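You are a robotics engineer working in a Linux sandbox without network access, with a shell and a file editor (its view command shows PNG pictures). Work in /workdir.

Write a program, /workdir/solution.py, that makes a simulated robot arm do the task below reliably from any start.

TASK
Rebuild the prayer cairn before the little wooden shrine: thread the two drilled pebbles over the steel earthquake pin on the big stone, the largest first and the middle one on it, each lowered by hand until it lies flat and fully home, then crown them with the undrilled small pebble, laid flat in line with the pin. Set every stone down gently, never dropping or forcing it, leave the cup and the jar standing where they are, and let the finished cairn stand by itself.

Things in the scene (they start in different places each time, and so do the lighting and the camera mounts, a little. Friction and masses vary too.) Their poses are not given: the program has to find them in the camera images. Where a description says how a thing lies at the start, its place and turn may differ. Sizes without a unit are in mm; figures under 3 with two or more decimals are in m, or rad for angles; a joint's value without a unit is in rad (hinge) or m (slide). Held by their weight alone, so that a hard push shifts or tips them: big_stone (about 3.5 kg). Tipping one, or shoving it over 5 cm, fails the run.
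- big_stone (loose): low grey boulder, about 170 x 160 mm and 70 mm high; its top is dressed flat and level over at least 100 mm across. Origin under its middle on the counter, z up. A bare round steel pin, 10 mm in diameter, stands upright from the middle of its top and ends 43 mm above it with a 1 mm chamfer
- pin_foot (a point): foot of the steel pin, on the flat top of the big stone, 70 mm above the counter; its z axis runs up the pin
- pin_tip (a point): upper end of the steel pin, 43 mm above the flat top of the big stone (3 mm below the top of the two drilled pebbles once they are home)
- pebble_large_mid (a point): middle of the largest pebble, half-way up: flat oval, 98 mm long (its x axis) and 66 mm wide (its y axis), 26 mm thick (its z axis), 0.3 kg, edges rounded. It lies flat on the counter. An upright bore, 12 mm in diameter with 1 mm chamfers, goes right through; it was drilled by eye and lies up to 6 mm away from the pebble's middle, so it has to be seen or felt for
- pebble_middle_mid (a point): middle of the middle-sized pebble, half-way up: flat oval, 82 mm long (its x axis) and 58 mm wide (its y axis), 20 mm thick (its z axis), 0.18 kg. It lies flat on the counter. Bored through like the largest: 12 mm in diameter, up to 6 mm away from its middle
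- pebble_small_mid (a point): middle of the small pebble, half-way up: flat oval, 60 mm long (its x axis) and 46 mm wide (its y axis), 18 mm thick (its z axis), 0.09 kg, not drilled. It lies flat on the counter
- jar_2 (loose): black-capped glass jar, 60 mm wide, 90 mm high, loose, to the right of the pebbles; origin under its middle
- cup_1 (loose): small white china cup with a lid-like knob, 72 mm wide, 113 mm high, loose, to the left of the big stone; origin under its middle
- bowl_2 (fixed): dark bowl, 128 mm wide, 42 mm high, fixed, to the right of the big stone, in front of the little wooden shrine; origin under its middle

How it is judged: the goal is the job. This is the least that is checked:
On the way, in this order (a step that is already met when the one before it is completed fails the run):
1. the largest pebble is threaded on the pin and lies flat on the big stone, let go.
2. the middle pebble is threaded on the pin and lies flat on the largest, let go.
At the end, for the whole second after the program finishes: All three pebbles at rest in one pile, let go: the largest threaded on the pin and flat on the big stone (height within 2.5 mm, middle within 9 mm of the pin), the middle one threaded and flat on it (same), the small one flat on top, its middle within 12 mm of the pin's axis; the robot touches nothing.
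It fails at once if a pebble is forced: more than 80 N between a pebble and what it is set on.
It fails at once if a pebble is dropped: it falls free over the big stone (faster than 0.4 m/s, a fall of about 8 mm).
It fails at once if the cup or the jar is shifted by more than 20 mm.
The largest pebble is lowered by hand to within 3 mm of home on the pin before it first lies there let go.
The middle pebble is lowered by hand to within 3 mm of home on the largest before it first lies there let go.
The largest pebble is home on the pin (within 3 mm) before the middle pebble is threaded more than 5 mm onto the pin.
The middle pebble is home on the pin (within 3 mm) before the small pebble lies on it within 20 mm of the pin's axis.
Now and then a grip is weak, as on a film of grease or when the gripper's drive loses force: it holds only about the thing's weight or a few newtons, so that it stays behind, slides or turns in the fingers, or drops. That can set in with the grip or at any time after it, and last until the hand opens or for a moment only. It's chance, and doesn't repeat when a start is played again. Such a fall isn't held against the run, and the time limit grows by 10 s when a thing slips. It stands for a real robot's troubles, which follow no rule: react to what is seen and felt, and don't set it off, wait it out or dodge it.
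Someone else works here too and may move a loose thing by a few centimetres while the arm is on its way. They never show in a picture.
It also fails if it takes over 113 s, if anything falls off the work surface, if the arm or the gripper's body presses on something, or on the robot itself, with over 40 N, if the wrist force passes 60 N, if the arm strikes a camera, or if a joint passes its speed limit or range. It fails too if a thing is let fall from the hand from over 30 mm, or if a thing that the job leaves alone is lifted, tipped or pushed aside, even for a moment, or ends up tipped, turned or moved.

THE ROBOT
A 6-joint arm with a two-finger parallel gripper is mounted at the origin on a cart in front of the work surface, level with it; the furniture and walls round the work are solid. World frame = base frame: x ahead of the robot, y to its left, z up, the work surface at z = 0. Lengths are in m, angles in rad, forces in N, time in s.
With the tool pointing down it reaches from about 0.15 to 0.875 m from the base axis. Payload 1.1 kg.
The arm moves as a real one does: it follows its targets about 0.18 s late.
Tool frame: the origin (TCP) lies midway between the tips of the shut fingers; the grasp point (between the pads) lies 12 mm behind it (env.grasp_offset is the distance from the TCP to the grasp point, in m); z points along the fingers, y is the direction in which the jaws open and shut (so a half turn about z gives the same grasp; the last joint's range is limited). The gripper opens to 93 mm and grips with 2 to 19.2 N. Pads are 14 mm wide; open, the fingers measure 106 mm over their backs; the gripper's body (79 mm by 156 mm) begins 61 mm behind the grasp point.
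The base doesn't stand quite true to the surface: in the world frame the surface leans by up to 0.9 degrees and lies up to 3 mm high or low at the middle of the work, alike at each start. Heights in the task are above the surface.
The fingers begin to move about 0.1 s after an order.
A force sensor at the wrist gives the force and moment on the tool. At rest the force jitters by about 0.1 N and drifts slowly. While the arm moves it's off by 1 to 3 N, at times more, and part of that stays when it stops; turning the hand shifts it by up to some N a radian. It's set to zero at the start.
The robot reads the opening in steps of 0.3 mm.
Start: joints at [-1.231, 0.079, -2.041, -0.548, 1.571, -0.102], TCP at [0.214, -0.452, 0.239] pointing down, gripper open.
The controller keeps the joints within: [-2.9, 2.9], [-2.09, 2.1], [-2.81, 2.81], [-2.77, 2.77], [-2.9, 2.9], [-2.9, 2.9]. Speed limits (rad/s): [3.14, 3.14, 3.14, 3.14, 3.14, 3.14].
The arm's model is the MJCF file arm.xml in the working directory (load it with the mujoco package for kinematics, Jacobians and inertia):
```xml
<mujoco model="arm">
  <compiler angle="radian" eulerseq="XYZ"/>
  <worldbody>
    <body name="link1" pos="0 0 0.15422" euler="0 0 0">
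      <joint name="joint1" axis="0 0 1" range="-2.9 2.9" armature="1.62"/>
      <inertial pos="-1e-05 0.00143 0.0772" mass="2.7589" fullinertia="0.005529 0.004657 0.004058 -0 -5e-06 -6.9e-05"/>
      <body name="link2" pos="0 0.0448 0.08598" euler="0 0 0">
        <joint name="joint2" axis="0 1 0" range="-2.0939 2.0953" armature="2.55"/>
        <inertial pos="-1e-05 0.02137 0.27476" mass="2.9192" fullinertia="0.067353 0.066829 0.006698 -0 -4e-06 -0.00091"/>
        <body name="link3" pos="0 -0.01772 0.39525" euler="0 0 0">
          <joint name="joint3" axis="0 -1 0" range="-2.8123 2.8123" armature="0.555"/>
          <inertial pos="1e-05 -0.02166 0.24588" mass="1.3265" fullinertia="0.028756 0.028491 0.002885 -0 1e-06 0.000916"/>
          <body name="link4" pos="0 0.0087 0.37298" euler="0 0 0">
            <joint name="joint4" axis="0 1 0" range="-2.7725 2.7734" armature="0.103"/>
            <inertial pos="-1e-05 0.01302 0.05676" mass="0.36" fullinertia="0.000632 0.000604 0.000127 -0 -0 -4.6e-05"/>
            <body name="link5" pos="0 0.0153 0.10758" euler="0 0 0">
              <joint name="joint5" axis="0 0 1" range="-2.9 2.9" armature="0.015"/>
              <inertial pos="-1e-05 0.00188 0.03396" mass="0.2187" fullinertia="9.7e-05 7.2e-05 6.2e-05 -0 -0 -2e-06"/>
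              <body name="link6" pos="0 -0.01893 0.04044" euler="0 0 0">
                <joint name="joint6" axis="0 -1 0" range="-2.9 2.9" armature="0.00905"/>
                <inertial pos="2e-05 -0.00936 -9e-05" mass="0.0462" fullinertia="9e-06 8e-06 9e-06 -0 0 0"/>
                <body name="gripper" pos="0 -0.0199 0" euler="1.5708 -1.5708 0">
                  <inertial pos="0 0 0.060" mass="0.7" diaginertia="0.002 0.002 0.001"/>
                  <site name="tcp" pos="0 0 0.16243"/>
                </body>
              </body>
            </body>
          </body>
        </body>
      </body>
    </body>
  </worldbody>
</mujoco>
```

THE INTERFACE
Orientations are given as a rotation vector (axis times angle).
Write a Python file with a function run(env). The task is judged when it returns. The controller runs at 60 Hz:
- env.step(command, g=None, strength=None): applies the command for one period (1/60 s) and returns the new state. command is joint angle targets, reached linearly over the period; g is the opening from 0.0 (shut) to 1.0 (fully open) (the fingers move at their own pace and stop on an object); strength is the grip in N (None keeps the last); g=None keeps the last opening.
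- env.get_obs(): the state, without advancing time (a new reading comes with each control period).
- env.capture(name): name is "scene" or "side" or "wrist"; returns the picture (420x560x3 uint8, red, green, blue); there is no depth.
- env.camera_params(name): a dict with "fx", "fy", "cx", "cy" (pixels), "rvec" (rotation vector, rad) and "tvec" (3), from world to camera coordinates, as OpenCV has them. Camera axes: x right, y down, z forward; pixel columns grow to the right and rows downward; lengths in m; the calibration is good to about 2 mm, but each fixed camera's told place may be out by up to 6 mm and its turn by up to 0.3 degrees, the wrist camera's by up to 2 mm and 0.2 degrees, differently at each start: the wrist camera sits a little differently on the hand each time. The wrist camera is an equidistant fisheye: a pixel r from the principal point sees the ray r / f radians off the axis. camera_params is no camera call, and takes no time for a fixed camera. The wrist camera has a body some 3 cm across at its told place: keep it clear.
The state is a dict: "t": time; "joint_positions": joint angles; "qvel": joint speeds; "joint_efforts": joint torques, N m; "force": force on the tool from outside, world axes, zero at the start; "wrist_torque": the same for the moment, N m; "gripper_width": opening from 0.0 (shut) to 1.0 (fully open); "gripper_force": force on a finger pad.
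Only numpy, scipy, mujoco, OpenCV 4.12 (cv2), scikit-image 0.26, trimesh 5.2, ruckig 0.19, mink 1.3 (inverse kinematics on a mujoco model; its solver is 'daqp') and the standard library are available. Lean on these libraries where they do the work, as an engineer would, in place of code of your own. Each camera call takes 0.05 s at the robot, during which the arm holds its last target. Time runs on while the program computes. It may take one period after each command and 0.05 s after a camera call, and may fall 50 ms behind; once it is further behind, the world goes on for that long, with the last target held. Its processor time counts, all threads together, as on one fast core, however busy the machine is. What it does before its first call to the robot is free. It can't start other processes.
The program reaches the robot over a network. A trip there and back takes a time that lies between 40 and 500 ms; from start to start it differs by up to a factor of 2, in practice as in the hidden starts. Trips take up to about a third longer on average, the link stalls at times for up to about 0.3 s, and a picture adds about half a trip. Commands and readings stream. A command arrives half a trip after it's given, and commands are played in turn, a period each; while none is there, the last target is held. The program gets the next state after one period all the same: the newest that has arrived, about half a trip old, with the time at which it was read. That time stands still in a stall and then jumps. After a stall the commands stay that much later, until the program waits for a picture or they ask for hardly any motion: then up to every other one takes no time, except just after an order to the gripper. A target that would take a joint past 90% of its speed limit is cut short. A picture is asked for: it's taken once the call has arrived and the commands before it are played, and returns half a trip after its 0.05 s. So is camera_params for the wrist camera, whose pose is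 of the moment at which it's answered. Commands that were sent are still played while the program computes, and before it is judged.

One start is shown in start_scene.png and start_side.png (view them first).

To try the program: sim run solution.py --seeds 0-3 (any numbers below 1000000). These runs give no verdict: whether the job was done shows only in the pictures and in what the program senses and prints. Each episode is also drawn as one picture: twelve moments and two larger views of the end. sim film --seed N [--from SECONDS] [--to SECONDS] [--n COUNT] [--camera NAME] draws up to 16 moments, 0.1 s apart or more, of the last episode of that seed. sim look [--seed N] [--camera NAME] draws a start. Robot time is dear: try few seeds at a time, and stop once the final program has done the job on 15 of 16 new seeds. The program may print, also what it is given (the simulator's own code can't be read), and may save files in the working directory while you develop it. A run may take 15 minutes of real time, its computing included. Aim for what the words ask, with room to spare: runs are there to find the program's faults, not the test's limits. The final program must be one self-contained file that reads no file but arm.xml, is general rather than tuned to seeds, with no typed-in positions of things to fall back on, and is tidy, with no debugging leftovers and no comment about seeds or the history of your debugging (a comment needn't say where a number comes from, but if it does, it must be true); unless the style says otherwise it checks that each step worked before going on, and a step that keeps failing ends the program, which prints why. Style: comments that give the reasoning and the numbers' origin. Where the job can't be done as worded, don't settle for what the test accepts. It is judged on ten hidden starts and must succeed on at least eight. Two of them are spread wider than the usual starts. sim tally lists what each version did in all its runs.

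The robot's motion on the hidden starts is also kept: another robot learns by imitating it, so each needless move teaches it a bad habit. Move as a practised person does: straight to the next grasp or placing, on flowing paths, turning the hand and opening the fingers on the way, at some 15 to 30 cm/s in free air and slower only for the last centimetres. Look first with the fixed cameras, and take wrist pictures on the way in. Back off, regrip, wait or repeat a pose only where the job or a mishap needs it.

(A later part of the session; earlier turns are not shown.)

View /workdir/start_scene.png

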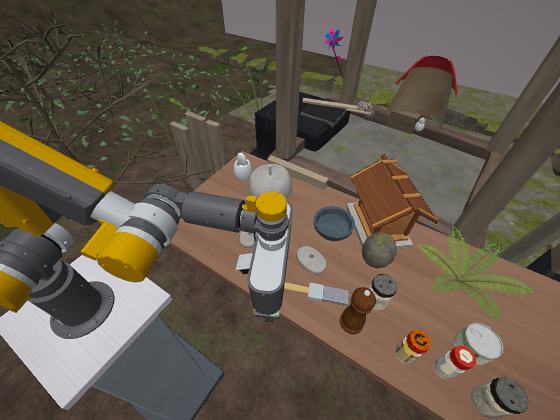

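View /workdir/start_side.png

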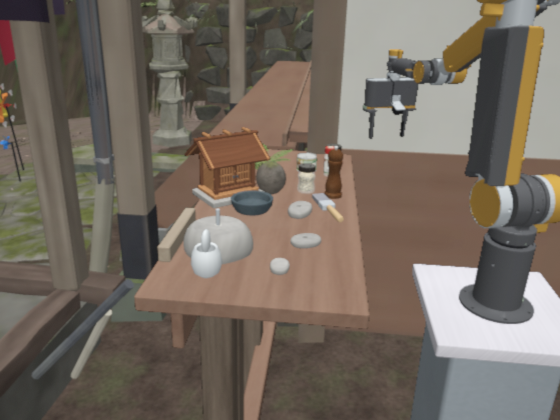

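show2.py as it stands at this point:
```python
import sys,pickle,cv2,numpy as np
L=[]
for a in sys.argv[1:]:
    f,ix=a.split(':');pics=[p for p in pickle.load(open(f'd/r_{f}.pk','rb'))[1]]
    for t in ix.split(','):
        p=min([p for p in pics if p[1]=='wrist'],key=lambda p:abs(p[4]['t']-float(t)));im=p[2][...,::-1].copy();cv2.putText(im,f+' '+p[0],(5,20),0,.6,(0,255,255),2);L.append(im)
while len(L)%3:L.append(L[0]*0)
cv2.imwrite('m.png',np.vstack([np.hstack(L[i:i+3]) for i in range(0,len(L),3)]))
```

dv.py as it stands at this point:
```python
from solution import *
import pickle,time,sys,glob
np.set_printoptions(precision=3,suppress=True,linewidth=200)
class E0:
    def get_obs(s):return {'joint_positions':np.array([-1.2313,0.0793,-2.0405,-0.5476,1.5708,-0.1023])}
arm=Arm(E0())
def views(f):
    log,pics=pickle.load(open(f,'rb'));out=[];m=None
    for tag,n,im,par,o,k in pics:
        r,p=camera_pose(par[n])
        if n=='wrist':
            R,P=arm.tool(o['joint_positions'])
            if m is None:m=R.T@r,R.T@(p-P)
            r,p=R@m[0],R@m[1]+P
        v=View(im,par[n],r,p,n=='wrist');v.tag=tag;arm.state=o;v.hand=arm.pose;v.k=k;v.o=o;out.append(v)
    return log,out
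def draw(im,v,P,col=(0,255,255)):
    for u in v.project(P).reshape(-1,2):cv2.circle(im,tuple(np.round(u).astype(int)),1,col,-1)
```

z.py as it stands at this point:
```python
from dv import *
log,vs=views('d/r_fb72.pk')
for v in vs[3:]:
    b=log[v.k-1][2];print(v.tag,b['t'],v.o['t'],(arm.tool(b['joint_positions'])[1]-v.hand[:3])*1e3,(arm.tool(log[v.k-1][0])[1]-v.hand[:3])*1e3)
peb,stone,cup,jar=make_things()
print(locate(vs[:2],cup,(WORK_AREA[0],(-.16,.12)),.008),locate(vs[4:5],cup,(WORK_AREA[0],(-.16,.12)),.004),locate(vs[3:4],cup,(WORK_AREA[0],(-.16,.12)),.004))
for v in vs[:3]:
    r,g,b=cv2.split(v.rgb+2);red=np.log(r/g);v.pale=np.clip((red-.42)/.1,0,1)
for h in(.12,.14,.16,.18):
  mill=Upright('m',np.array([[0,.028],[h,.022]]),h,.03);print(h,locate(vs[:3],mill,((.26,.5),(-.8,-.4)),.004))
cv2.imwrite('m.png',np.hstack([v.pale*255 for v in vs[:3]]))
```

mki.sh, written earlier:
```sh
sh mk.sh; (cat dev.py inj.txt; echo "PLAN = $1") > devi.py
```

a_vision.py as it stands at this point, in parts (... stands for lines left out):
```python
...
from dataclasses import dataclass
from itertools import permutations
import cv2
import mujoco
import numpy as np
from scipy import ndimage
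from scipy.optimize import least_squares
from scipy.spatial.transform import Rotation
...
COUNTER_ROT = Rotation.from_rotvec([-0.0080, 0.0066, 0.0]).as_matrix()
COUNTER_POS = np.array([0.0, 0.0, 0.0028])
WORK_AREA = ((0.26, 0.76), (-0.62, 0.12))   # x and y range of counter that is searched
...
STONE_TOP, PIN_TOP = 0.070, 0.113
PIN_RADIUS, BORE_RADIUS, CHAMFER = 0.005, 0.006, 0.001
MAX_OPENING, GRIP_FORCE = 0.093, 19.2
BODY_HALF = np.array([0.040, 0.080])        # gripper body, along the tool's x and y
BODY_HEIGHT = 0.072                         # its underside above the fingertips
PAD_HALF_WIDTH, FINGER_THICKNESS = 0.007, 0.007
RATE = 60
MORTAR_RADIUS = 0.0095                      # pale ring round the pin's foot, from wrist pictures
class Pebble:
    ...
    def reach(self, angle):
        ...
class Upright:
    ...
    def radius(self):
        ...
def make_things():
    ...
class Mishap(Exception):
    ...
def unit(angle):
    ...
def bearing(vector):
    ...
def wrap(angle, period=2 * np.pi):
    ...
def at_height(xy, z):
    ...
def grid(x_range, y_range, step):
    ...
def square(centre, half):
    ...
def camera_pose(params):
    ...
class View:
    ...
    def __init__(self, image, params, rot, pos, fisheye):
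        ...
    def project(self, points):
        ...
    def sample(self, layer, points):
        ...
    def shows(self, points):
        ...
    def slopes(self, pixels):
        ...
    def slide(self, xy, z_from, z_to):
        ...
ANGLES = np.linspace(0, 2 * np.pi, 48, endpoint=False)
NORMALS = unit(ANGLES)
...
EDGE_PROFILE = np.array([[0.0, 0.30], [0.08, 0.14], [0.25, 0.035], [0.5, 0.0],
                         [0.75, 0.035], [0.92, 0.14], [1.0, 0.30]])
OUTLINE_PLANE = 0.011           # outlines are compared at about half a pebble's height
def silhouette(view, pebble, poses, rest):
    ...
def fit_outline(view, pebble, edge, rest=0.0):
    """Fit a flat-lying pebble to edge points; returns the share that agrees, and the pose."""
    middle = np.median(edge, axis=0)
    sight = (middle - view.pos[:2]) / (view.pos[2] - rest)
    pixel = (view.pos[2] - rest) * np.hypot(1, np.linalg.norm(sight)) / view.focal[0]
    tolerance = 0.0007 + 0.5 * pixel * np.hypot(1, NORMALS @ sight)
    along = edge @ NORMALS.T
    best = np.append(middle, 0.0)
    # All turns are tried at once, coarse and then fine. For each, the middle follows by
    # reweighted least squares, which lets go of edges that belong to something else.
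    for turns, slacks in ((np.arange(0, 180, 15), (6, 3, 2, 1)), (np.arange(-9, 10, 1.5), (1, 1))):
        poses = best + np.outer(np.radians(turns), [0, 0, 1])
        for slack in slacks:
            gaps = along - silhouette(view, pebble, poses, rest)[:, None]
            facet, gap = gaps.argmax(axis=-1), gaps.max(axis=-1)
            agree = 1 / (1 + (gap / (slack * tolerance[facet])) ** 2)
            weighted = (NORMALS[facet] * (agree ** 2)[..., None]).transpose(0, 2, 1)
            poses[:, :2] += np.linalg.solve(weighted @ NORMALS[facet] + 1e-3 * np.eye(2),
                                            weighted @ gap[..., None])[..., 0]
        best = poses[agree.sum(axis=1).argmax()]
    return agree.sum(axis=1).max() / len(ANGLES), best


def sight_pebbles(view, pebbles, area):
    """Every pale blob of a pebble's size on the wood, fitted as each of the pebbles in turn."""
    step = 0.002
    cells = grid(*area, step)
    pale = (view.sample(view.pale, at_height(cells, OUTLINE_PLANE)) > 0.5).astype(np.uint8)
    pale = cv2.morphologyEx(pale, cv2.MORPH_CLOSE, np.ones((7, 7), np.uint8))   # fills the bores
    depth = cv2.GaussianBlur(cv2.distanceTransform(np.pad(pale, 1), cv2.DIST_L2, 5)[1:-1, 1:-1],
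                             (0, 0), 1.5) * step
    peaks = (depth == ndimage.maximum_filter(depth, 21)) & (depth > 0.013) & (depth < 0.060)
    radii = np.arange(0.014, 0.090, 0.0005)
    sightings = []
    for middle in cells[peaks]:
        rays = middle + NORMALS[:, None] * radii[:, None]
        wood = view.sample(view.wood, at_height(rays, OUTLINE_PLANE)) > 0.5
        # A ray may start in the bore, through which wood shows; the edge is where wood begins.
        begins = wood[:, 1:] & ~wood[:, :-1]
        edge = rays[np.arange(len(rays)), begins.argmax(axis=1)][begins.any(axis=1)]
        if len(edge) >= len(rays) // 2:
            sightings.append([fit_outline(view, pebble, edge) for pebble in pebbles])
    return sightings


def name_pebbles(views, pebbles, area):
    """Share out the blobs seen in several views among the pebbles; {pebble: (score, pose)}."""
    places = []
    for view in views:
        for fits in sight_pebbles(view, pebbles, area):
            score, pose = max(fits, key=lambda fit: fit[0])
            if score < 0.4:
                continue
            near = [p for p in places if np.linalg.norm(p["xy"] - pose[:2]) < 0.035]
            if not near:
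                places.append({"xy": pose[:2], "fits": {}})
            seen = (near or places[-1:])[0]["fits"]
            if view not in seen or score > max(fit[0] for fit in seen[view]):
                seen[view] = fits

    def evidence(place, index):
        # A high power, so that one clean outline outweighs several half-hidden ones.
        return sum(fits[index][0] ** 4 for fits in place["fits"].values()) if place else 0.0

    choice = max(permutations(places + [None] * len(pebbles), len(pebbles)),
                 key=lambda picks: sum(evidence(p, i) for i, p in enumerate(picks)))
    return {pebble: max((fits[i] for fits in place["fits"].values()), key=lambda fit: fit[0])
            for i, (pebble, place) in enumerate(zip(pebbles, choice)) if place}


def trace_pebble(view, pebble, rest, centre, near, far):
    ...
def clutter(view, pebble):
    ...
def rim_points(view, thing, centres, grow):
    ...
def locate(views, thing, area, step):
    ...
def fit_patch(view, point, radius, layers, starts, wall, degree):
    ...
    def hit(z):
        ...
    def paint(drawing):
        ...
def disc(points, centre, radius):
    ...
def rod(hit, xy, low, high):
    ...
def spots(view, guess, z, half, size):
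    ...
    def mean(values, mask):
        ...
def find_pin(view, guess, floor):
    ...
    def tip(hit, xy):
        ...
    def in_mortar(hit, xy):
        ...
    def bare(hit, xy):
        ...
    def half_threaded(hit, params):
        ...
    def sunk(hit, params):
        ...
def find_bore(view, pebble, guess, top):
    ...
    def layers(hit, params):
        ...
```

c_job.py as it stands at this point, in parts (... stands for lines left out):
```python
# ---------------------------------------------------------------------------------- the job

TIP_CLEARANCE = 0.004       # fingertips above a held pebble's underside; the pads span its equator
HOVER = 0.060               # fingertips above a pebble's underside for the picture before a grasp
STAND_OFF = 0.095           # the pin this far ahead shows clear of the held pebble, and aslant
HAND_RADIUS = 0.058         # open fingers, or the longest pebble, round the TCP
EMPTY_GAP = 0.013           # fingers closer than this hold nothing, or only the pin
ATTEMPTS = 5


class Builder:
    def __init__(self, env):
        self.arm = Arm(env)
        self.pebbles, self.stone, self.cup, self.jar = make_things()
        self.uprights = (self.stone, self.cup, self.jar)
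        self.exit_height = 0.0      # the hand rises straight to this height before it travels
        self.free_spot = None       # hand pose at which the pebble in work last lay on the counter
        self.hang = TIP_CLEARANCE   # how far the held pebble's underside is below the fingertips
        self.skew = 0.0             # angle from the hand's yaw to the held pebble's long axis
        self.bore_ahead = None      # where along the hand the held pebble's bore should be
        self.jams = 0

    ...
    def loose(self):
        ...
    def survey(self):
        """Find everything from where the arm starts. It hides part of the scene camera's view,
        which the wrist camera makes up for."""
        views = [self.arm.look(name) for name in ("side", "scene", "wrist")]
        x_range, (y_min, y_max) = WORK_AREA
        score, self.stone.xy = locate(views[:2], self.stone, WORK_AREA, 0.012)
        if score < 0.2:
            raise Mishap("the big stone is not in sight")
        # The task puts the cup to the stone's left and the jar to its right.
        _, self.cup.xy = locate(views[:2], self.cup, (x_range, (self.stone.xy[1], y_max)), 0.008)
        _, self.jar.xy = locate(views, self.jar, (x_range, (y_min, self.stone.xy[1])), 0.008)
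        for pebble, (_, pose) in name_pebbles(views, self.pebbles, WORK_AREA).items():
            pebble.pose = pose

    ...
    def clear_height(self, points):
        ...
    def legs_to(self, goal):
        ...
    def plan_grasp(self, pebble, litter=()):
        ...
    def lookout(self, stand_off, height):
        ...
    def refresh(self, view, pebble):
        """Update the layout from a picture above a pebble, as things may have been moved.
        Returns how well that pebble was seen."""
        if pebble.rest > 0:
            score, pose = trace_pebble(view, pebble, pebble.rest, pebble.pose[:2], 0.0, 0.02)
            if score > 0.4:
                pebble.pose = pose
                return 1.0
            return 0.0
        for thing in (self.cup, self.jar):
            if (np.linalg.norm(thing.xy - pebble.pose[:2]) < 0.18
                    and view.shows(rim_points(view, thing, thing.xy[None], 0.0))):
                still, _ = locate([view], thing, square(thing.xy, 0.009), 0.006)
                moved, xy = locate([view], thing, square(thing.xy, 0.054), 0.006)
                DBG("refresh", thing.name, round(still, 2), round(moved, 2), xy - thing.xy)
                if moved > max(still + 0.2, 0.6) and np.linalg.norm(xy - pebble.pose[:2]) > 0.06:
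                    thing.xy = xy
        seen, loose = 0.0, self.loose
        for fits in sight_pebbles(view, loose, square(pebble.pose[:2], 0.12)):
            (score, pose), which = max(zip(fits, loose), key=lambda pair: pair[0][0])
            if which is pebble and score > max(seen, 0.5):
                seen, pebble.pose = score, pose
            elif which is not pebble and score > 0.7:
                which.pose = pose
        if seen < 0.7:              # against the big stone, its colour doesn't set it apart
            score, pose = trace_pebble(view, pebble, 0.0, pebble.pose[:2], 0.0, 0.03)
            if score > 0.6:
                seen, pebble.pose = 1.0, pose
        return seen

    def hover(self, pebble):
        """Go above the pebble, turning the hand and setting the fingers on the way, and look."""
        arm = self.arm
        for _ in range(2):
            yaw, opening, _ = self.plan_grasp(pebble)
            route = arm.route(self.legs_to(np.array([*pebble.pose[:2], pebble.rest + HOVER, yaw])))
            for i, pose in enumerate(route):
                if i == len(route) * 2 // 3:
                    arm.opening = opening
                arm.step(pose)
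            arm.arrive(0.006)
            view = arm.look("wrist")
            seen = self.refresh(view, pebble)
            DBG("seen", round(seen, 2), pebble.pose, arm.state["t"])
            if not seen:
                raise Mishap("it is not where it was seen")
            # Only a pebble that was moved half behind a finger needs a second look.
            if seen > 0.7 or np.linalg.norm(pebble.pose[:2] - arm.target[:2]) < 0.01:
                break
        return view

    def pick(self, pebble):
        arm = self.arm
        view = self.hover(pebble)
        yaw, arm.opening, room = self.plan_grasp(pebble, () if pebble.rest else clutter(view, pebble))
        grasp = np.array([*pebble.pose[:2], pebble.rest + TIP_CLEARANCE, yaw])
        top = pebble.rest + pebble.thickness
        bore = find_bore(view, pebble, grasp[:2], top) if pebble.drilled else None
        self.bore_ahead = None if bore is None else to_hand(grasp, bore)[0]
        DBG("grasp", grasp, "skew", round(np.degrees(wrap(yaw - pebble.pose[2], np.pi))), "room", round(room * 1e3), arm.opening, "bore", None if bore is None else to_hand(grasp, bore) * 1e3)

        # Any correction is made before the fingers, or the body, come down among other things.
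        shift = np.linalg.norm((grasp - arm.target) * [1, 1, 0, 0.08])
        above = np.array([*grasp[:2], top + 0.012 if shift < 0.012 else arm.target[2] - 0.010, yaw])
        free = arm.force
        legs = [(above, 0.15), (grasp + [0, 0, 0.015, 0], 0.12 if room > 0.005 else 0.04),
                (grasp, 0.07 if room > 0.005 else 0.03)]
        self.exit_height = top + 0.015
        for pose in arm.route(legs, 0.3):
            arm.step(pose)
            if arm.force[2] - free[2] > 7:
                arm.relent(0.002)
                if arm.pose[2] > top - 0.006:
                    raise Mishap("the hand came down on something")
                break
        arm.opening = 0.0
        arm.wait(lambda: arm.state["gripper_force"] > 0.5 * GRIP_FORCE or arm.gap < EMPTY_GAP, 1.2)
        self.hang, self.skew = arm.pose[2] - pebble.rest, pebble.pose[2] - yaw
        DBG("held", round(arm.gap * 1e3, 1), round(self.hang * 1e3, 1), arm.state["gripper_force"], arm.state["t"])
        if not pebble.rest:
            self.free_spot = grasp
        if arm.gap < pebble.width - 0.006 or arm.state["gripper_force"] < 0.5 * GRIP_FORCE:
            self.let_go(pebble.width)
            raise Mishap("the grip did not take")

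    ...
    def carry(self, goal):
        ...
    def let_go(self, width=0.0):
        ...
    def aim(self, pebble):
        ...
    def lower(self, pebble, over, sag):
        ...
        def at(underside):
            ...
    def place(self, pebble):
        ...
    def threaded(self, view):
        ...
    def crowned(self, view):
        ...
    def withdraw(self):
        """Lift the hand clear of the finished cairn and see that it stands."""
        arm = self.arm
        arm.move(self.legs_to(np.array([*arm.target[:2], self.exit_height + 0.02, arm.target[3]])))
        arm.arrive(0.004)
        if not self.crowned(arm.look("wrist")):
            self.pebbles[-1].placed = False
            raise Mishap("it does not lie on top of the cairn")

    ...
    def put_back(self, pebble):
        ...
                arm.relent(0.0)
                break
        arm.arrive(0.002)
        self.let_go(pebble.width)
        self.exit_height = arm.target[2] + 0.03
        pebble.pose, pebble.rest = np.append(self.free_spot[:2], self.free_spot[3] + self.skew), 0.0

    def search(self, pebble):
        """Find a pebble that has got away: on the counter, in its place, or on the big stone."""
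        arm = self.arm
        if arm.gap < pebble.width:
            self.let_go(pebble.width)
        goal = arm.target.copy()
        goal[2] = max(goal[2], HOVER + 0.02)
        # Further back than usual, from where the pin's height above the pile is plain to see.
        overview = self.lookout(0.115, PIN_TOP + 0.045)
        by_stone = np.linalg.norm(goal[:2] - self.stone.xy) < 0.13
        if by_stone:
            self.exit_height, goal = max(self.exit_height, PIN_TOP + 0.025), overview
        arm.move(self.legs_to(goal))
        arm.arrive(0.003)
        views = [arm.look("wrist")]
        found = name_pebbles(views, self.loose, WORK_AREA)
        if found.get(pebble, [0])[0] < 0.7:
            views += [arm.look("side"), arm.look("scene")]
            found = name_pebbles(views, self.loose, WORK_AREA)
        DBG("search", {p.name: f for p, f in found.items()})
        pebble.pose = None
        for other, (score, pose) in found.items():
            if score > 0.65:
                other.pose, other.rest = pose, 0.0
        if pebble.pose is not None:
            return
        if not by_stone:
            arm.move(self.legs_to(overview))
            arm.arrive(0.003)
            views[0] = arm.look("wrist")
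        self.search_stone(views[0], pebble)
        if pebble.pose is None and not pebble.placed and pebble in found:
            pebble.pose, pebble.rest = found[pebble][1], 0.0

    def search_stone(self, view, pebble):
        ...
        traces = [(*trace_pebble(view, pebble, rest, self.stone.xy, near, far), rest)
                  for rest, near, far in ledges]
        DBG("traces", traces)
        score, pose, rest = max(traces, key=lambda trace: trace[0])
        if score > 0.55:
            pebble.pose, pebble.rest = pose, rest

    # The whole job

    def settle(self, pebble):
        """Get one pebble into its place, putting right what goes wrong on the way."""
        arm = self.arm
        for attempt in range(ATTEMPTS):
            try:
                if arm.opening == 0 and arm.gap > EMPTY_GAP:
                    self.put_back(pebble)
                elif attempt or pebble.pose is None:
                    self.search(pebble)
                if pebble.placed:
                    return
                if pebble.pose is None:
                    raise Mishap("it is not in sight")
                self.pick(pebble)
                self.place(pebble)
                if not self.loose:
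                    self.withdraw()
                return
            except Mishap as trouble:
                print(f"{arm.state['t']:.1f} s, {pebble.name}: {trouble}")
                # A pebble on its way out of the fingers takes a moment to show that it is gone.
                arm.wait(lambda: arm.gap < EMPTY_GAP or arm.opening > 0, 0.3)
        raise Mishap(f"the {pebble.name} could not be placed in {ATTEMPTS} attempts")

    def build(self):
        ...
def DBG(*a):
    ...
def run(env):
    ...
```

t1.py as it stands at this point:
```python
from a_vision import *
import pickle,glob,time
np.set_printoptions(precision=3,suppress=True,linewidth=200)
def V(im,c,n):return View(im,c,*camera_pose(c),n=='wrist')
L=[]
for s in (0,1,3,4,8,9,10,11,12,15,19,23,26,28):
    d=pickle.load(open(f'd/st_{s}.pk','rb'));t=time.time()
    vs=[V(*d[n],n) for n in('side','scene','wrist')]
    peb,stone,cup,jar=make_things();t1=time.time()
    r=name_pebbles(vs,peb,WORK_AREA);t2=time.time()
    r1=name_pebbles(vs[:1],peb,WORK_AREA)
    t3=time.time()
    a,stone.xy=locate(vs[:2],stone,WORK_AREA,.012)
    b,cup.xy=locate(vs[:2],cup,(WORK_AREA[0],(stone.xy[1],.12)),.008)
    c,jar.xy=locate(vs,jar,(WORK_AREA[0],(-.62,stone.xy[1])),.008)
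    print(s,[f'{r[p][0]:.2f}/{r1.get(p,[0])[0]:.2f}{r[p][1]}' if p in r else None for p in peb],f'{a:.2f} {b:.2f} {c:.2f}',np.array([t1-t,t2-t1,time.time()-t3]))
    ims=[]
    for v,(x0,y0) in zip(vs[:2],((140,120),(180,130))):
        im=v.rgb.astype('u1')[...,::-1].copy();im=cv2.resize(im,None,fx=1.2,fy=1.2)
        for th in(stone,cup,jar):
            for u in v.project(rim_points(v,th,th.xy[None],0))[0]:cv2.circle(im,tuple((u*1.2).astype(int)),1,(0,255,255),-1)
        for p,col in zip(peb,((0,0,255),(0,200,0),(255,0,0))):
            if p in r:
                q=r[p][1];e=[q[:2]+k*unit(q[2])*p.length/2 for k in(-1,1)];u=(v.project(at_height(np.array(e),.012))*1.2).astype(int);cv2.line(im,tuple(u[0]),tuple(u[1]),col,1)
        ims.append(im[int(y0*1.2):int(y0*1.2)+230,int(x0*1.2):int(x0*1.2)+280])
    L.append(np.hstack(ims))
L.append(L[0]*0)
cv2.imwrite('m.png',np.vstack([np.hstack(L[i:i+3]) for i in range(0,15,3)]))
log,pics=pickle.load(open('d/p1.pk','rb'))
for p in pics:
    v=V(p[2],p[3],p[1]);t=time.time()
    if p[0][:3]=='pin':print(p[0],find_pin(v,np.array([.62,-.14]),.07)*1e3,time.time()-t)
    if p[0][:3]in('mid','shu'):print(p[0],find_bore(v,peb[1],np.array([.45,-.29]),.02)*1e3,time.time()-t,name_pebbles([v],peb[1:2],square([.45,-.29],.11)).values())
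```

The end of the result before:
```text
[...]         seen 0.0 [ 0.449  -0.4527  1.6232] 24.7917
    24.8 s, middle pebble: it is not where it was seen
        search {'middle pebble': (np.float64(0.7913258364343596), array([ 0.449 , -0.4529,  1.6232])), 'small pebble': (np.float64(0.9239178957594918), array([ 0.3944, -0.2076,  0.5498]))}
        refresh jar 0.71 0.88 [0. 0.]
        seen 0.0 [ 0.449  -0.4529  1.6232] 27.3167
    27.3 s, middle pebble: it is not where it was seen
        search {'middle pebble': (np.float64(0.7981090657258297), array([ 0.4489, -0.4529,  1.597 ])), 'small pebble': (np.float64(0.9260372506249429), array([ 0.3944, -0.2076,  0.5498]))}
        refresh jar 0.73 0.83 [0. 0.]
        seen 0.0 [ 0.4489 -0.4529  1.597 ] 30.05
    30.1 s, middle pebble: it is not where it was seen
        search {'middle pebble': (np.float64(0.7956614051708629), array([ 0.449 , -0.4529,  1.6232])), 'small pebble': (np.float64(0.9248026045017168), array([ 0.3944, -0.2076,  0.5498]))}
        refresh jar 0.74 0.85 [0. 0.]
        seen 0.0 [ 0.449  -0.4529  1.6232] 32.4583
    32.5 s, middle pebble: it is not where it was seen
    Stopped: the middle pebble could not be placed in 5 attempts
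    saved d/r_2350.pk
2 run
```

```bash
cd /workdir; python show2.py 7b4b:3.3,13.6,22.9 3b53:20,22.4 2350:21.5 3cb4:3.5,12.1 8e24:34.2
cat > z.py <<'E'
from dv import *
L=[]
for f,t in(('7b4b',3.3),('7b4b',13.6),('7b4b',22.9),('3cb4',3.5),('3cb4',12.1),('8e24',34.2)):
    log,vs=views(f'd/r_{f}.pk');v=min(vs,key=lambda v:abs(v.o['t']-t));L.append((v.wood*255).astype('u1'))
    print([[round(a[0],2) for a in s] for s in sight_pebbles(v,make_things()[0],square(v.hand[:2],.12))])
cv2.imwrite('m2.png',np.vstack([np.hstack(L[:3]),np.hstack(L[3:])]))
E
python z.py
```

View /workdir/m.png

View /workdir/m2.png

```text
[[np.float64(0.15), np.float64(0.19), np.float64(0.51)], [np.float64(0.72), np.float64(0.28), np.float64(0.19)]]
[[np.float64(0.09), np.float64(0.1), np.float64(0.16)], [np.float64(0.46), np.float64(0.85), np.float64(0.22)], [np.float64(0.19), np.float64(0.24), np.float64(0.24)]]
[[np.float64(0.31), np.float64(0.69), np.float64(0.21)], [np.float64(0.24), np.float64(0.25), np.float64(0.23)], [np.float64(0.19), np.float64(0.16), np.float64(0.12)]]
[[np.float64(0.19), np.float64(0.09), np.float64(0.13)], [np.float64(0.17), np.float64(0.1), np.float64(0.14)], [np.float64(0.24), np.float64(0.07), np.float64(0.11)], [np.float64(0.26), np.float64(0.1), np.float64(0.14)], [np.float64(0.22), np.float64(0.13), np.float64(0.15)], [np.float64(0.27), np.float64(0.08), np.float64(0.09)], [np.float64(0.26), np.float64(0.14), np.float64(0.14)], [np.float64(0.8), np.float64(0.38), np.float64(0.2)], [np.float64(0.32), np.float64(0.85), np.float64(0.31)]]
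[[np.float64(0.07), np.float64(0.07), np.float64(0.12)], [np.float64(0.16), np.float64(0.16), np.float64(0.24)], [np.float64(0.77), np.float64(0.32), np.float64(0.13)]]
[[np.float64(0.18), np.float64(0.16), np.float64(0.2)], [np.float64(0.28), np.float64(0.34), np.float64(0.74)], [np.float64(0.23), np.float64(0.21), np.float64(0.31)], [np.float64(0.14), np.float64(0.19), np.float64(0.22)]]
```

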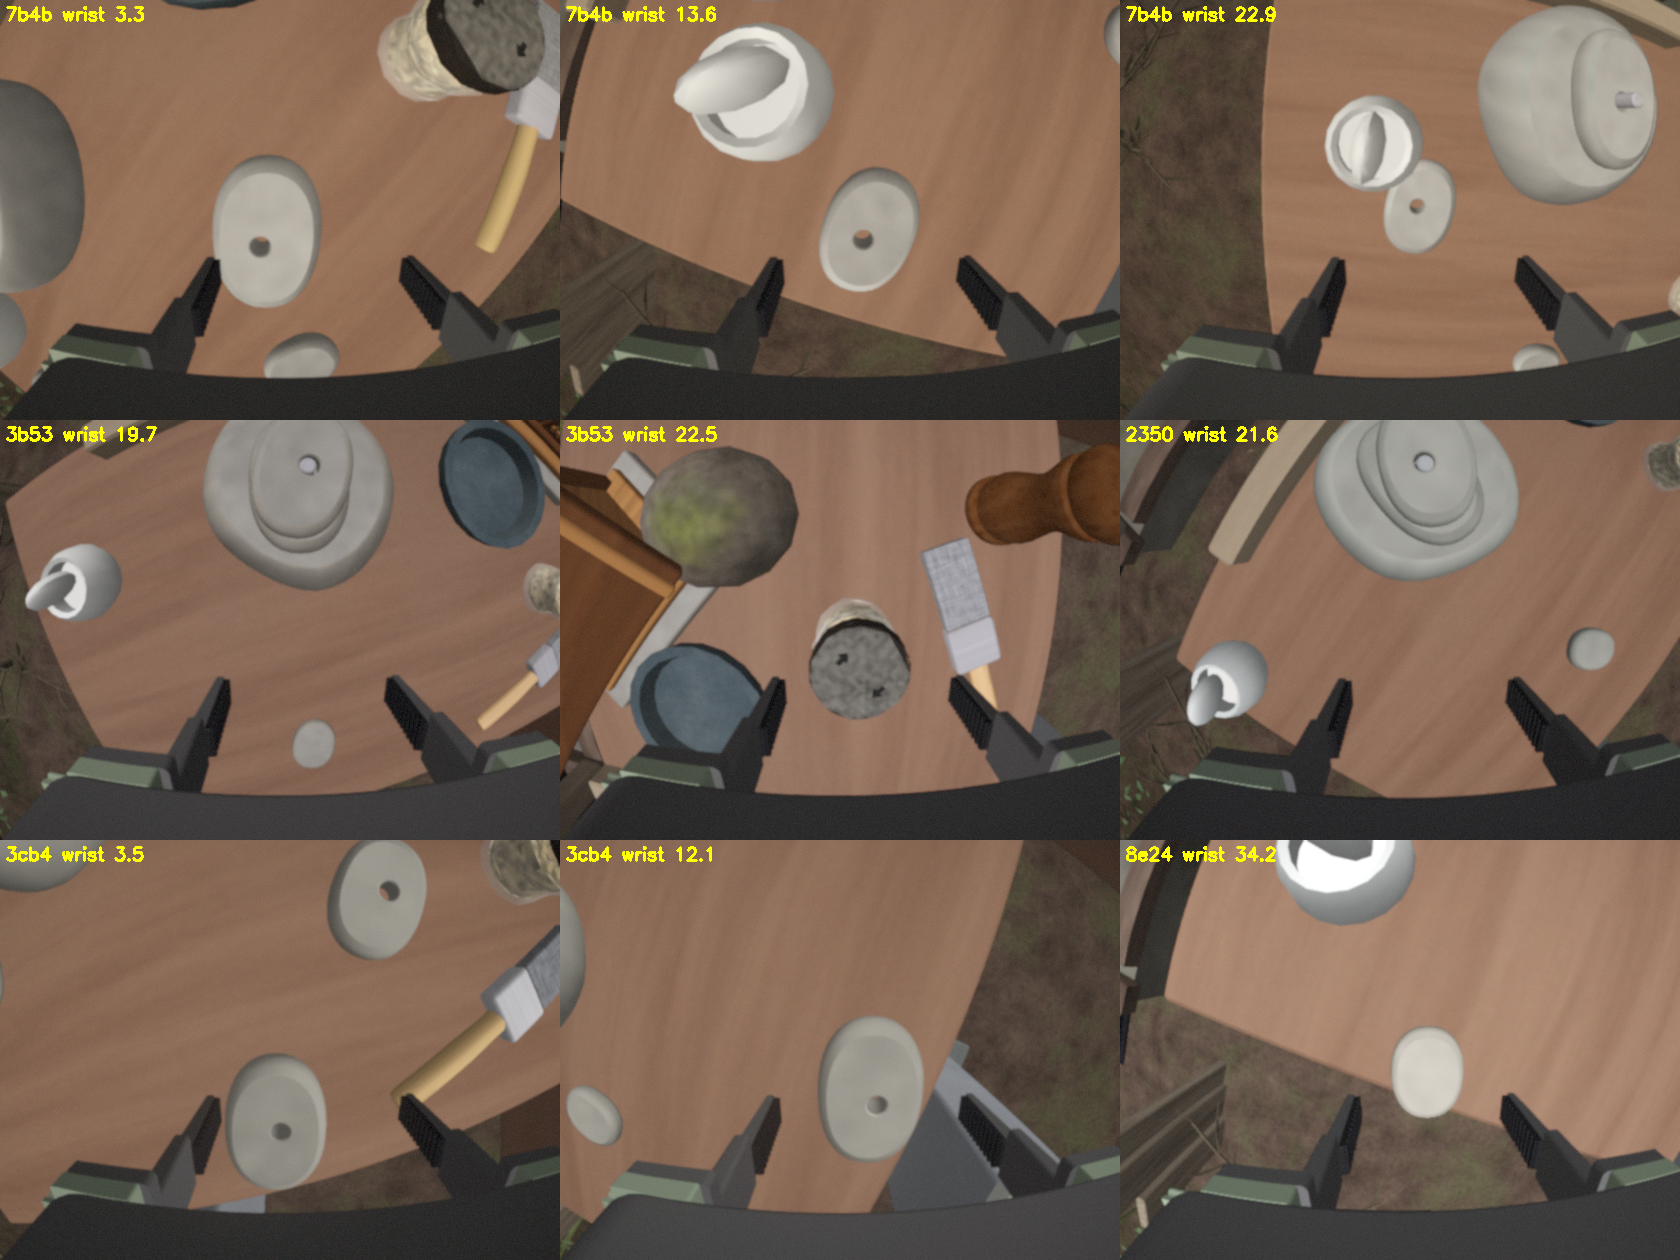

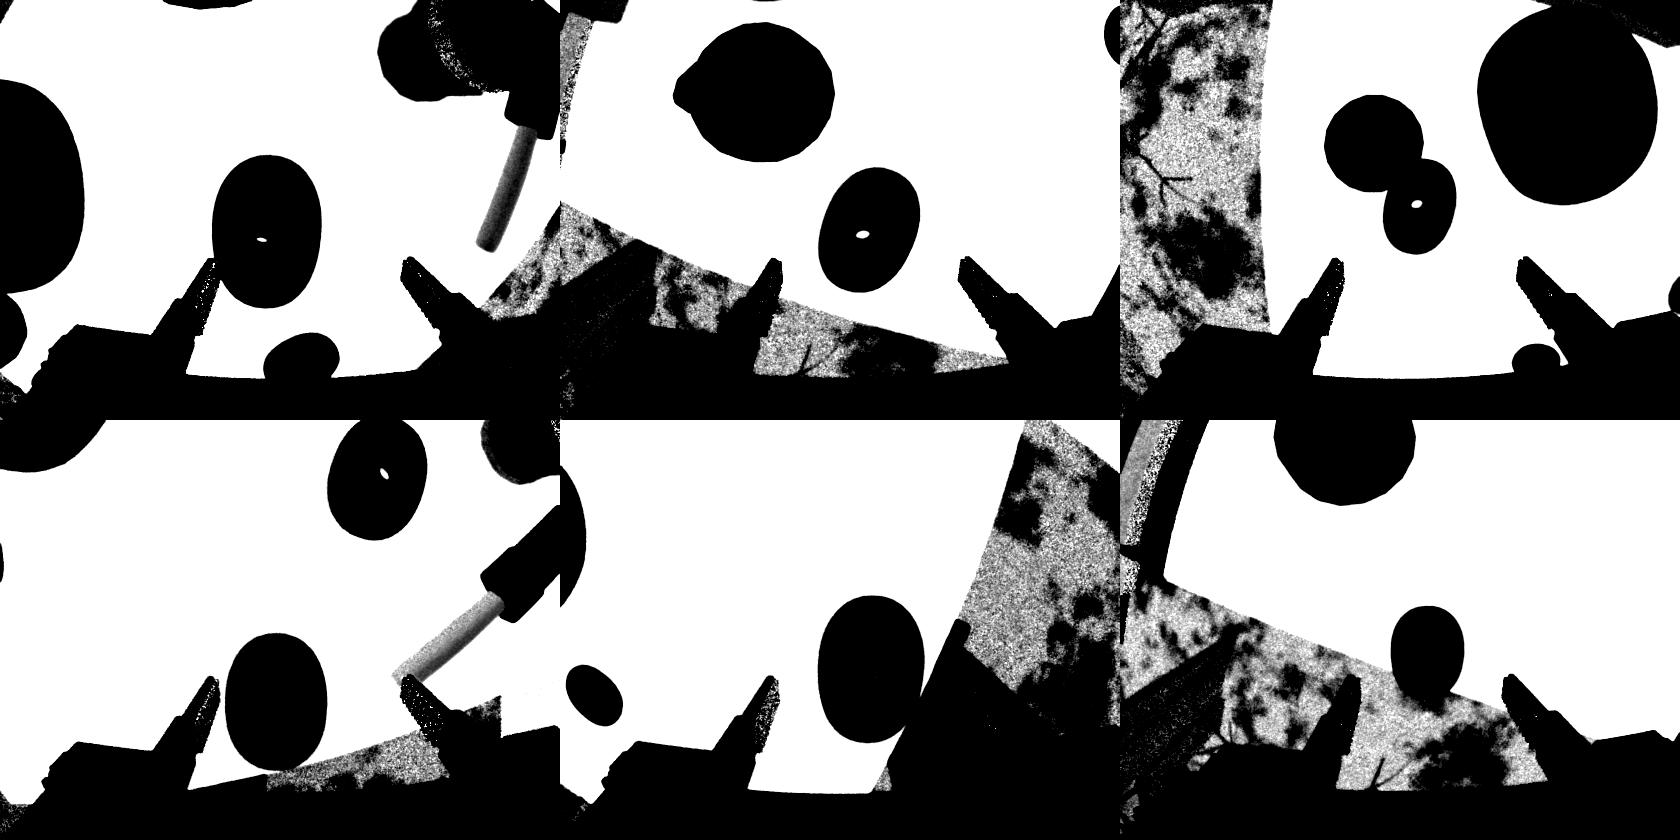

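```bash
cd /workdir; python - <<'E'
s=open('a_vision.py').read()
s=s.replace("tolerance = 0.0007 +","tolerance = 0.001 +")
s=s.replace('''def sight_pebbles(view, pebbles, area):
    """Every pale blob of a pebble's size on the wood, fitted as each of the pebbles in turn."""''','''def hides(view, thing, xy):
    """Whether an upright thing covers the place xy on the counter, as the camera sees it."""
    shadow = np.linspace(thing.xy, view.slide(thing.xy, thing.top, OUTLINE_PLANE), 30)
    return np.linalg.norm(shadow - xy, axis=1).min() < thing.radius


def sight_pebbles(view, pebbles, area, others):
    """Every pale blob of a pebble's size on the wood, fitted as each of the pebbles in turn.
    Blobs that belong to the upright things in `others` are left out."""''')
s=s.replace('''    for middle in cells[peaks]:
''','''    for middle in cells[peaks]:
        if any(hides(view, thing, middle) for thing in others):
            continue
''')
s=s.replace("def name_pebbles(views, pebbles, area):","def name_pebbles(views, pebbles, others):").replace("in sight_pebbles(view, pebbles, area):","in sight_pebbles(view, pebbles, WORK_AREA, others):")
s=s.replace("wood = view.sample(view.wood, at_height(rays, OUTLINE_PLANE)) > 0.5","wood = view.sample(view.wood, at_height(rays, OUTLINE_PLANE)) > 0.5")
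open('a_vision.py','w').write(s)

s=open('c_job.py').read()
s=s.replace("        self.uprights = (self.stone, self.cup, self.jar)\n","        self.bystanders = (self.cup, self.jar)\n        self.uprights = (self.stone, *self.bystanders)\n")
s=s.replace("self.pebbles, WORK_AREA)","self.pebbles, self.bystanders)").replace("self.loose, WORK_AREA)","self.loose, self.bystanders)")
s=s.replace("for thing in (self.cup, self.jar):","for thing in self.bystanders:").replace("square(pebble.pose[:2], 0.12)):","square(pebble.pose[:2], 0.12), self.bystanders):")
s=s.replace('''            if score > 0.4:
                pebble.pose = pose
                return 1.0
            return 0.0''','''            pebble.pose = pose
            return float(score > 0.5)''')
s=s.replace("max(seen, 0.5)","max(seen, 0.55)").replace("if seen < 0.7:              # against","if not seen:                # against").replace('''            if score > 0.6:
                seen, pebble.pose = 1.0, pose''','''            if score > 0.7 and not any(hides(view, thing, pose[:2]) for thing in self.bystanders):
                seen, pebble.pose = score, pose''')
s=s.replace('''            if not seen:
                raise''','''            if not seen:
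                pebble.pose = None
                raise''')
s=s.replace("self.exit_height = top + 0.015\n","self.exit_height = pebble.rest + LIFT\n")
s=s.replace("STAND_OFF =","LIFT = 0.050                # straight up with a pebble, to clear the others and the 42 mm bowl\nSTAND_OFF =",1)
s=s.replace("            self.pebbles[-1].placed = False\n","            self.pebbles[-1].placed, self.pebbles[-1].pose = False, None\n")
s=s.replace('''                if arm.opening == 0 and arm.gap > EMPTY_GAP:
                    self.put_back(pebble)
                elif attempt or pebble.pose is None:''','''                if arm.opening == 0 and arm.gap > EMPTY_GAP:
                    self.put_back(pebble)
                elif arm.opening == 0 or pebble.pose is None:''').replace("for attempt in range(ATTEMPTS)","for _ in range(ATTEMPTS)")
a=s.index("    def search(");b=s.index("    # The whole job")
s=s[:a]+'''    def spot_on_counter(self, views, pebble):
        """Update the loose pebbles that show on the counter; tells if this one is among them."""
        found = name_pebbles(views, self.loose, self.bystanders)
        DBG("search", {p.name: f for p, f in found.items()})
        for other, (score, pose) in found.items():
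            if score > 0.7:
                other.pose, other.rest = pose, 0.0
        return pebble.pose is not None

    def spot_on_stone(self, view, pebble, least):
        """Look for the pebble in its place, or else with an outline score of at least `least`
        anywhere about the big stone, where its colour doesn't set it apart."""
        count = self.threaded(view)
        if (count or 0) > self.pebbles.index(pebble) or not pebble.drilled and self.crowned(view):
            _, pebble.pose = trace_pebble(view, pebble, pebble.home, self.stone.xy, 0.0, 0.009)
            pebble.rest, pebble.placed = pebble.home, True
            return True
        # It may touch the stone's foot, lie on the stone or the pile, lean from one to the
        # other, or be perched on the pin. While the pin shows, outlines round it are the pile's.
        inner = 0.0 if count is None else 0.015
        ledges = [(0.0, 0.09, 0.16), (STONE_TOP, 0.03, 0.075)]
        ledges += [(rest, inner, 0.06) for p in self.pebbles if p.placed
                   for rest in (p.home + p.thickness / 2, p.home + p.thickness)]
        if count is None and pebble.drilled:
            ledges += [(rest, 0.0, 0.03) for rest in (PIN_TOP - 0.015, PIN_TOP)]
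        traces = [(*trace_pebble(view, pebble, rest, self.stone.xy, near, far), rest)
                  for rest, near, far in ledges]
        DBG("traces", traces)
        score, pose, rest = max(traces, key=lambda trace: trace[0])
        if score > least and (rest or not any(hides(view, t, pose[:2]) for t in self.bystanders)):
            pebble.pose, pebble.rest = pose, rest
        return pebble.pose is not None

    def search(self, pebble):
        """Find a pebble that has got away, looking first where it most likely is."""
        arm = self.arm
        pebble.pose = None
        if arm.gap < pebble.width:
            self.let_go(pebble.width)

        def look_from(goal):
            arm.move(self.legs_to(goal))
            arm.arrive(0.003)
            return arm.look("wrist")

        # Further back than usual, from where the pin's height above the pile is plain to see.
        overview = self.lookout(0.110, PIN_TOP + 0.050)
        by_stone = np.linalg.norm(arm.target[:2] - self.stone.xy) < 0.13
        if by_stone:
            self.exit_height = max(self.exit_height, PIN_TOP + 0.030)
        view = look_from(overview if by_stone
                         else np.array([*arm.target[:2], max(arm.target[2], 0.08), arm.target[3]]))
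        if (self.spot_on_counter([view], pebble)
                or by_stone and self.spot_on_stone(view, pebble, 0.85)
                or self.spot_on_counter([view, arm.look("side"), arm.look("scene")], pebble)):
            return
        if not self.spot_on_stone(view if by_stone else look_from(overview), pebble, 0.55):
            raise Mishap("it is not in sight")

'''+s[b:]
s=s.replace('''                if pebble.pose is None:
                    raise Mishap("it is not in sight")
''','')
open('c_job.py','w').write(s)
E
sed -i 's/name_pebbles(vs,peb,WORK_AREA)/name_pebbles(vs,peb,[])/;s/name_pebbles(vs\[:1\],peb,WORK_AREA)/name_pebbles(vs[:1],peb,[])/;s/,name_pebbles(\[v\].*$/)/;s/,\.07)\*1e3/,.07)/' t1.py; OMP_NUM_THREADS=1 python t1.py | head -14
sh mki.sh "[[(.099,1)],[(.099,1)],[(.099,1)]]"; sim run devi.py --seeds 27,28 | grep -v "grasp \|held\|  bore\|drawn"
sh mki.sh "[[(.089,1)],[(.072,1)],[(.088,1)]]"; sim run devi.py --seeds 29,30 | grep -v "grasp \|held\|  bore\|drawn"
```

```text
0 ['0.85/0.85[ 0.418 -0.173  0.367]', '0.96/0.96[ 0.486 -0.083  2.409]', '0.89/0.85[ 0.372 -0.275  2.906]'] 0.42 0.61 0.57 [0.049 0.433 0.154]
1 ['0.92/0.89[0.487 0.015 0.209]', '0.98/0.96[ 0.452 -0.287  1.257]', '0.91/0.91[ 0.398 -0.142 -0.079]'] 0.62 0.56 0.66 [0.033 0.258 0.179]
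3 ['0.86/0.76[ 0.436 -0.348  1.885]', '0.94/0.92[ 0.415 -0.202  2.592]', '0.93/0.90[ 0.493 -0.116  1.99 ]'] 0.56 0.66 0.42 [0.035 0.274 0.162]
4 ['0.87/0.87[ 0.442 -0.123  2.854]', '0.98/0.73[ 0.445 -0.45   0.995]', '0.95/0.92[ 0.378 -0.232  1.414]'] 0.59 0.61 0.60 [0.02  0.298 0.153]
8 ['0.75/0.75[ 0.438 -0.169  1.388]', '0.84/0.72[ 0.348 -0.273  1.414]', '0.75/0.75[ 0.453 -0.044  1.649]'] 0.71 0.59 0.47 [0.022 0.188 0.184]
9 ['0.93/0.93[ 0.432 -0.024  1.335]', '0.96/0.95[ 0.396 -0.285  0.812]', '0.97/0.92[ 0.46  -0.4    2.801]'] 0.52 0.63 0.46 [0.026 0.224 0.191]
10 ['0.97/0.97[ 0.483 -0.309  1.492]', '0.95/0.95[ 0.445 -0.127  1.937]', '0.94/0.94[ 0.572 -0.055  0.262]'] 0.53 0.58 0.71 [0.027 0.357 0.166]
11 ['0.96/0.86[ 0.456 -0.258  2.173]', '0.91/0.91[ 0.475 -0.118  1.99 ]', '0.98/0.91[ 0.366 -0.318  0.524]'] 0.48 0.61 0.45 [0.024 0.32  0.173]
12 ['0.85/0.85[ 0.412 -0.159  2.304]', '0.93/0.93[ 0.342 -0.315  2.67 ]', '0.86/0.82[ 0.46  -0.25   2.278]'] 0.69 0.66 0.62 [0.019 0.299 0.188]
15 ['0.94/0.94[ 0.444 -0.211  1.492]', '0.96/0.96[ 0.569 -0.003  1.492]', '0.92/0.85[ 0.479 -0.378  1.492]'] 0.62 0.59 0.53 [0.037 0.574 0.168]
19 ['0.90/0.90[ 0.474 -0.056  0.497]', '0.96/0.76[ 0.442 -0.393  2.644]', '0.97/0.87[ 0.454 -0.298  0.995]'] 0.64 0.56 0.54 [0.023 0.327 0.176]
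23 ['0.83/0.82[ 0.437 -0.301  2.173]', '0.94/0.94[0.516 0.009 1.571]', '0.96/0.89[ 0.372 -0.216  1.283]'] 0.56 0.69 0.73 [0.02  0.331 0.18 ]
26 ['0.95/0.95[ 0.491 -0.253  1.833]', '0.97/0.97[ 0.589 -0.042  2.304]', '0.92/0.92[ 0.402 -0.208  0.497]'] 0.57 0.62 0.74 [0.037 0.299 0.164]
28 ['0.95/0.95[ 0.378 -0.249  0.707]', '0.96/0.96[ 0.555 -0.315  0.183]', '0.96/0.96[ 0.456 -0.146  1.152]'] 0.63 0.68 0.61 [0.019 0.327 0.179]
seed 27: ran (53.27 s, 0.74 s of it while the program computed)
  peaks (forces smoothed over 0.04 s; joint_speed as a share of its limit): {'wrist_N': 7.27, 'joint_speed': 0.54}; upsets: ['pebble_large was moved 32 mm at 2.7 s']
  printed:
        large pebble [ 0.446  -0.0236  0.1309]
        seen 0.88 [ 0.4245 -0.0071  0.1309] 4.05
      INJECT large pebble 0.099 1 7.3333
        pin 0.94 [ 0.6423 -0.2149] [ 0.632 -0.212] 7.7167
    8.5 s, large pebble: it slipped over the pin
        search {'large pebble': (np.float64(0.9180160881893791), array([ 0.4808, -0.1392,  2.3038])), 'small pebble': (np.float64(0.9808771309182868), array([ 0.5135, -0.2985,  2.3824]))}
        seen 0.96 [ 0.4801 -0.1389  2.3038] 11.9167
        pin 0.93 [ 0.6409 -0.2145] [ 0.6423 -0.2149] 14.9667
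        seat -0.0 [-0.4095 -0.0512  3.0302] [0. 0. 0. 0.] 18.4083
        middle pebble [ 0.3541 -0.3035  0.5498]
        seen 0.96 [ 0.3534 -0.3034  0.5498] 21.325
      INJECT middle pebble 0.099 1 24.3833
        pin 0.95 [ 0.6428 -0.2142] [ 0.6409 -0.2145] 24.725
    25.5 s, middle pebble: it slipped over the pin
        search {'middle pebble': (np.float64(0.8525521962234435), array([ 0.3883, -0.309 , -0.0785])), 'small pebble': (np.float64(0.9812789418464501), array([ 0.5065, -0.2985,  2.4871]))}
        seen 0.97 [ 0.3884 -0.3094 -0.0785] 29.1167
        pin 0.96 [ 0.6417 -0.2141] [ 0.6428 -0.2142] 32.325
        seat -0.1 [-0.5426  0.9888  3.154 ] [0. 0. 0. 0.] 35.2583
        small pebble [ 0.5065 -0.2985  2.4871]
        seen 0.97 [ 0.5057 -0.2982  2.4871] 38.0167
      INJECT small pebble 0.099 1 40.6
        pin 0.97 [ 0.6416 -0.2142] [ 0.6417 -0.2141] 41.05
        in hand 0.93 [2.0479 0.8978]
    41.6 s, small pebble: it slipped over the pin
        search {'small pebble': (np.float64(0.9722634895043791), array([ 0.4242, -0.2369,  0.8116]))}
        seen 0.97 [ 0.425  -0.2369  0.8116] 44.9167
        pin 0.98 [ 0.6419 -0.2142] [ 0.6416 -0.2142] 48.0583
        in hand 1.0 [-2.529  -1.8985]
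        seat -0.1 [-0.7769 -0.2723  3.2425] [0. 0. 0. 0.] 50.1083
        crowned? 0.85 [ 0.6399 -0.2152  0.3927] [ 0.6419 -0.2142]
    The cairn stands.
    saved d/r_3f2c.pk
seed 28: ran (53.93 s, 0.78 s of it while the program computed)
  peaks (forces smoothed over 0.04 s; joint_speed as a share of its limit): {'wrist_N': 11.28, 'joint_speed': 0.39}
  printed:
        large pebble [ 0.3776 -0.2489  0.7069]
        seen 0.97 [ 0.3726 -0.2471  0.7069] 3.6083
      INJECT large pebble 0.099 1 6.6083
        pin 0.94 [ 0.6465 -0.1637] [ 0.632 -0.164] 7.075
    7.8 s, large pebble: it slipped over the pin
        search {'large pebble': (np.float64(0.9675030131798289), array([ 0.5344, -0.2376,  0.2618])), 'middle pebble': (np.float64(0.9872538853466074), array([ 0.5493, -0.3122,  0.1833])), 'small pebble': (np.float64(0.9712533797188132), array([ 0.4503, -0.1435,  1.1257]))}
        seen 0.97 [ 0.5347 -0.2378  0.2618] 11.4167
        pin 0.93 [ 0.6466 -0.1637] [ 0.6465 -0.1637] 15.2167
        seat -0.1 [-0.7665  0.0137  3.0158] [0. 0. 0. 0.] 18.8
        middle pebble [ 0.5499 -0.3124  0.1833]
        seen 0.98 [ 0.5502 -0.3122  0.1833] 21.35
      INJECT middle pebble 0.099 1 24.0167
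        pin 0.96 [ 0.6463 -0.1636] [ 0.6466 -0.1637] 24.5167
    25.3 s, middle pebble: it slipped over the pin
        search {'middle pebble': (np.float64(0.9628222939192262), array([ 0.4807, -0.2581,  0.7069])), 'small pebble': (np.float64(0.8743217722859825), array([ 0.4507, -0.1436,  1.1519]))}
        seen 0.97 [ 0.4804 -0.2584  0.6807] 29.0333
        pin 0.96 [ 0.6457 -0.1635] [ 0.6463 -0.1636] 32.175
        seat -0.1 [-1.3137  0.0958  3.3032] [0. 0. 0. 0.] 34.9667
        small pebble [ 0.4503 -0.1437  1.1519]
        seen 0.97 [ 0.4492 -0.145   1.1257] 37.5417
      INJECT small pebble 0.099 1 40.2917
        pin 0.98 [ 0.6457 -0.1635] [ 0.6457 -0.1635] 40.7333
        in hand 0.99 [-2.7525  1.1933]
    41.4 s, small pebble: it slipped over the pin
        search {'small pebble': (np.float64(0.9705766333071849), array([ 0.4483, -0.2642,  0.576 ]))}
        seen 0.97 [ 0.4481 -0.2647  0.576 ] 45.15
        pin 0.98 [ 0.6453 -0.1636] [ 0.6457 -0.1635] 48.3583
        in hand 1.0 [-2.2221  0.2495]
        seat -0.1 [-0.6208 -0.0246  3.1036] [0. 0. 0. 0.] 50.575
        crowned? 0.86 [ 0.6493 -0.1616  0.5236] [ 0.6453 -0.1636]
    The cairn stands.
    saved d/r_24e9.pk
2 run
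seed 29: ran (55.97 s, 0.57 s of it while the program computed)
  peaks (forces smoothed over 0.04 s; joint_speed as a share of its limit): {'wrist_N': 33.54, 'joint_speed': 0.55}
  printed:
        large pebble [ 0.4031 -0.225   2.1991]
        seen 0.92 [ 0.4008 -0.2392  2.2253] 3.5917
        pin 0.96 [ 0.6248 -0.1967] [ 0.62  -0.188] 6.9333
      INJECT large pebble 0.089 1 7.5333
    8.3 s, large pebble: it slipped over the pin
        search {'large pebble': (np.float64(0.8478267021043217), array([ 0.4711, -0.0578,  2.2777])), 'middle pebble': (np.float64(0.9674829053049541), array([0.5568, 0.0127, 0.6283])), 'small pebble': (np.float64(0.9746426931950491), array([ 0.5106, -0.285 ,  2.0682]))}
        seen 0.91 [ 0.471  -0.0585  2.3038] 12.1667
        pin 0.95 [ 0.625  -0.1964] [ 0.6248 -0.1967] 15.2667
        seat -0.0 [-2.519   2.4591  3.2507] [0. 0. 0. 0.] 18.5917
        middle pebble [0.5572 0.0119 0.6283]
        refresh cup 0.87 0.86 [-0.012 -0.006]
        seen 0.98 [0.5555 0.0088 0.6283] 21.225
        pin 0.96 [ 0.6247 -0.1962] [ 0.625  -0.1964] 24.7083
      INJECT middle pebble 0.072 1 25.3667
    26.1 s, middle pebble: it slipped over the pin
        refresh cup 0.86 0.88 [-0.012 -0.006]
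        seen 0.9 [ 0.5639 -0.0263  1.3875] 30.0083
        pin 0.96 [ 0.6254 -0.196 ] [ 0.6247 -0.1962] 34.3
        seat 0.0 [-0.7585  0.0681  3.1012] [0. 0. 0. 0.] 36.9583
        small pebble [ 0.5106 -0.285   2.0682]
        seen 0.98 [ 0.5116 -0.2834  2.0682] 39.3083
        pin 0.95 [ 0.6242 -0.197 ] [ 0.6254 -0.196 ] 42.625
        in hand 1.0 [-1.9776  0.2984]
      INJECT small pebble 0.088 1 43.1417
    43.9 s, small pebble: it slipped over the pin
        search {'small pebble': (np.float64(0.8944178619101334), array([ 0.4615, -0.1653,  1.8064]))}
        seen 0.96 [ 0.4634 -0.1641  1.8064] 47.7833
        pin 0.94 [ 0.6246 -0.196 ] [ 0.6242 -0.197 ] 50.8833
        in hand 0.99 [-2.8193  0.2271]
        seat -0.1 [-0.8207  0.4462  3.1234] [0. 0. 0. 0.] 52.8917
        crowned? 0.89 [ 0.6266 -0.197   2.618 ] [ 0.6246 -0.196 ]
    The cairn stands.
    saved d/r_201f.pk
seed 30: stopped at 29.60 s: the force at the wrist passed 60 N (29.6 s, 0.45 s of it while the program computed)
  peaks (forces smoothed over 0.04 s; joint_speed as a share of its limit): {'wrist_N': 61.42, 'joint_speed': 0.58}
  printed:
        large pebble [ 0.5021 -0.0186  2.6442]
        seen 0.95 [ 0.4968 -0.019   2.6442] 4.1083
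        pin 0.93 [ 0.6294 -0.2033] [ 0.632 -0.2  ] 7.2
      INJECT large pebble 0.089 1 7.6917
    8.4 s, large pebble: it slipped over the pin
        search {'large pebble': (np.float64(0.9656198363356902), array([ 0.5075, -0.1202,  2.7227])), 'middle pebble': (np.float64(0.95756768105653), array([ 0.4827, -0.2682,  0.5236]))}
        refresh cup 0.88 0.88 [-0.006 -0.006]
        seen 0.95 [ 0.5065 -0.1207  2.7227] 11.7667
        pin 0.92 [ 0.6294 -0.2033] [ 0.6294 -0.2033] 14.7083
        seat -0.1 [-1.6824  0.2718  5.7504] [0. 0. 0. 0.] 18.3667
        middle pebble [ 0.4827 -0.2682  0.5236]
        seen 0.96 [ 0.4818 -0.2697  0.5498] 20.975
        pin 0.92 [ 0.629  -0.2039] [ 0.6294 -0.2033] 23.85
      INJECT middle pebble 0.072 1 24.5
    25.3 s, middle pebble: it slipped over the pin
        search {'middle pebble': (np.float64(0.9798108498502532), array([ 0.5639, -0.3314,  0.6021]))}
        seen 0.97 [ 0.5639 -0.3317  0.6021] 28.7083
    29.4 s, middle pebble: the hand came down on something
    saved d/r_6144.pk
2 run
```

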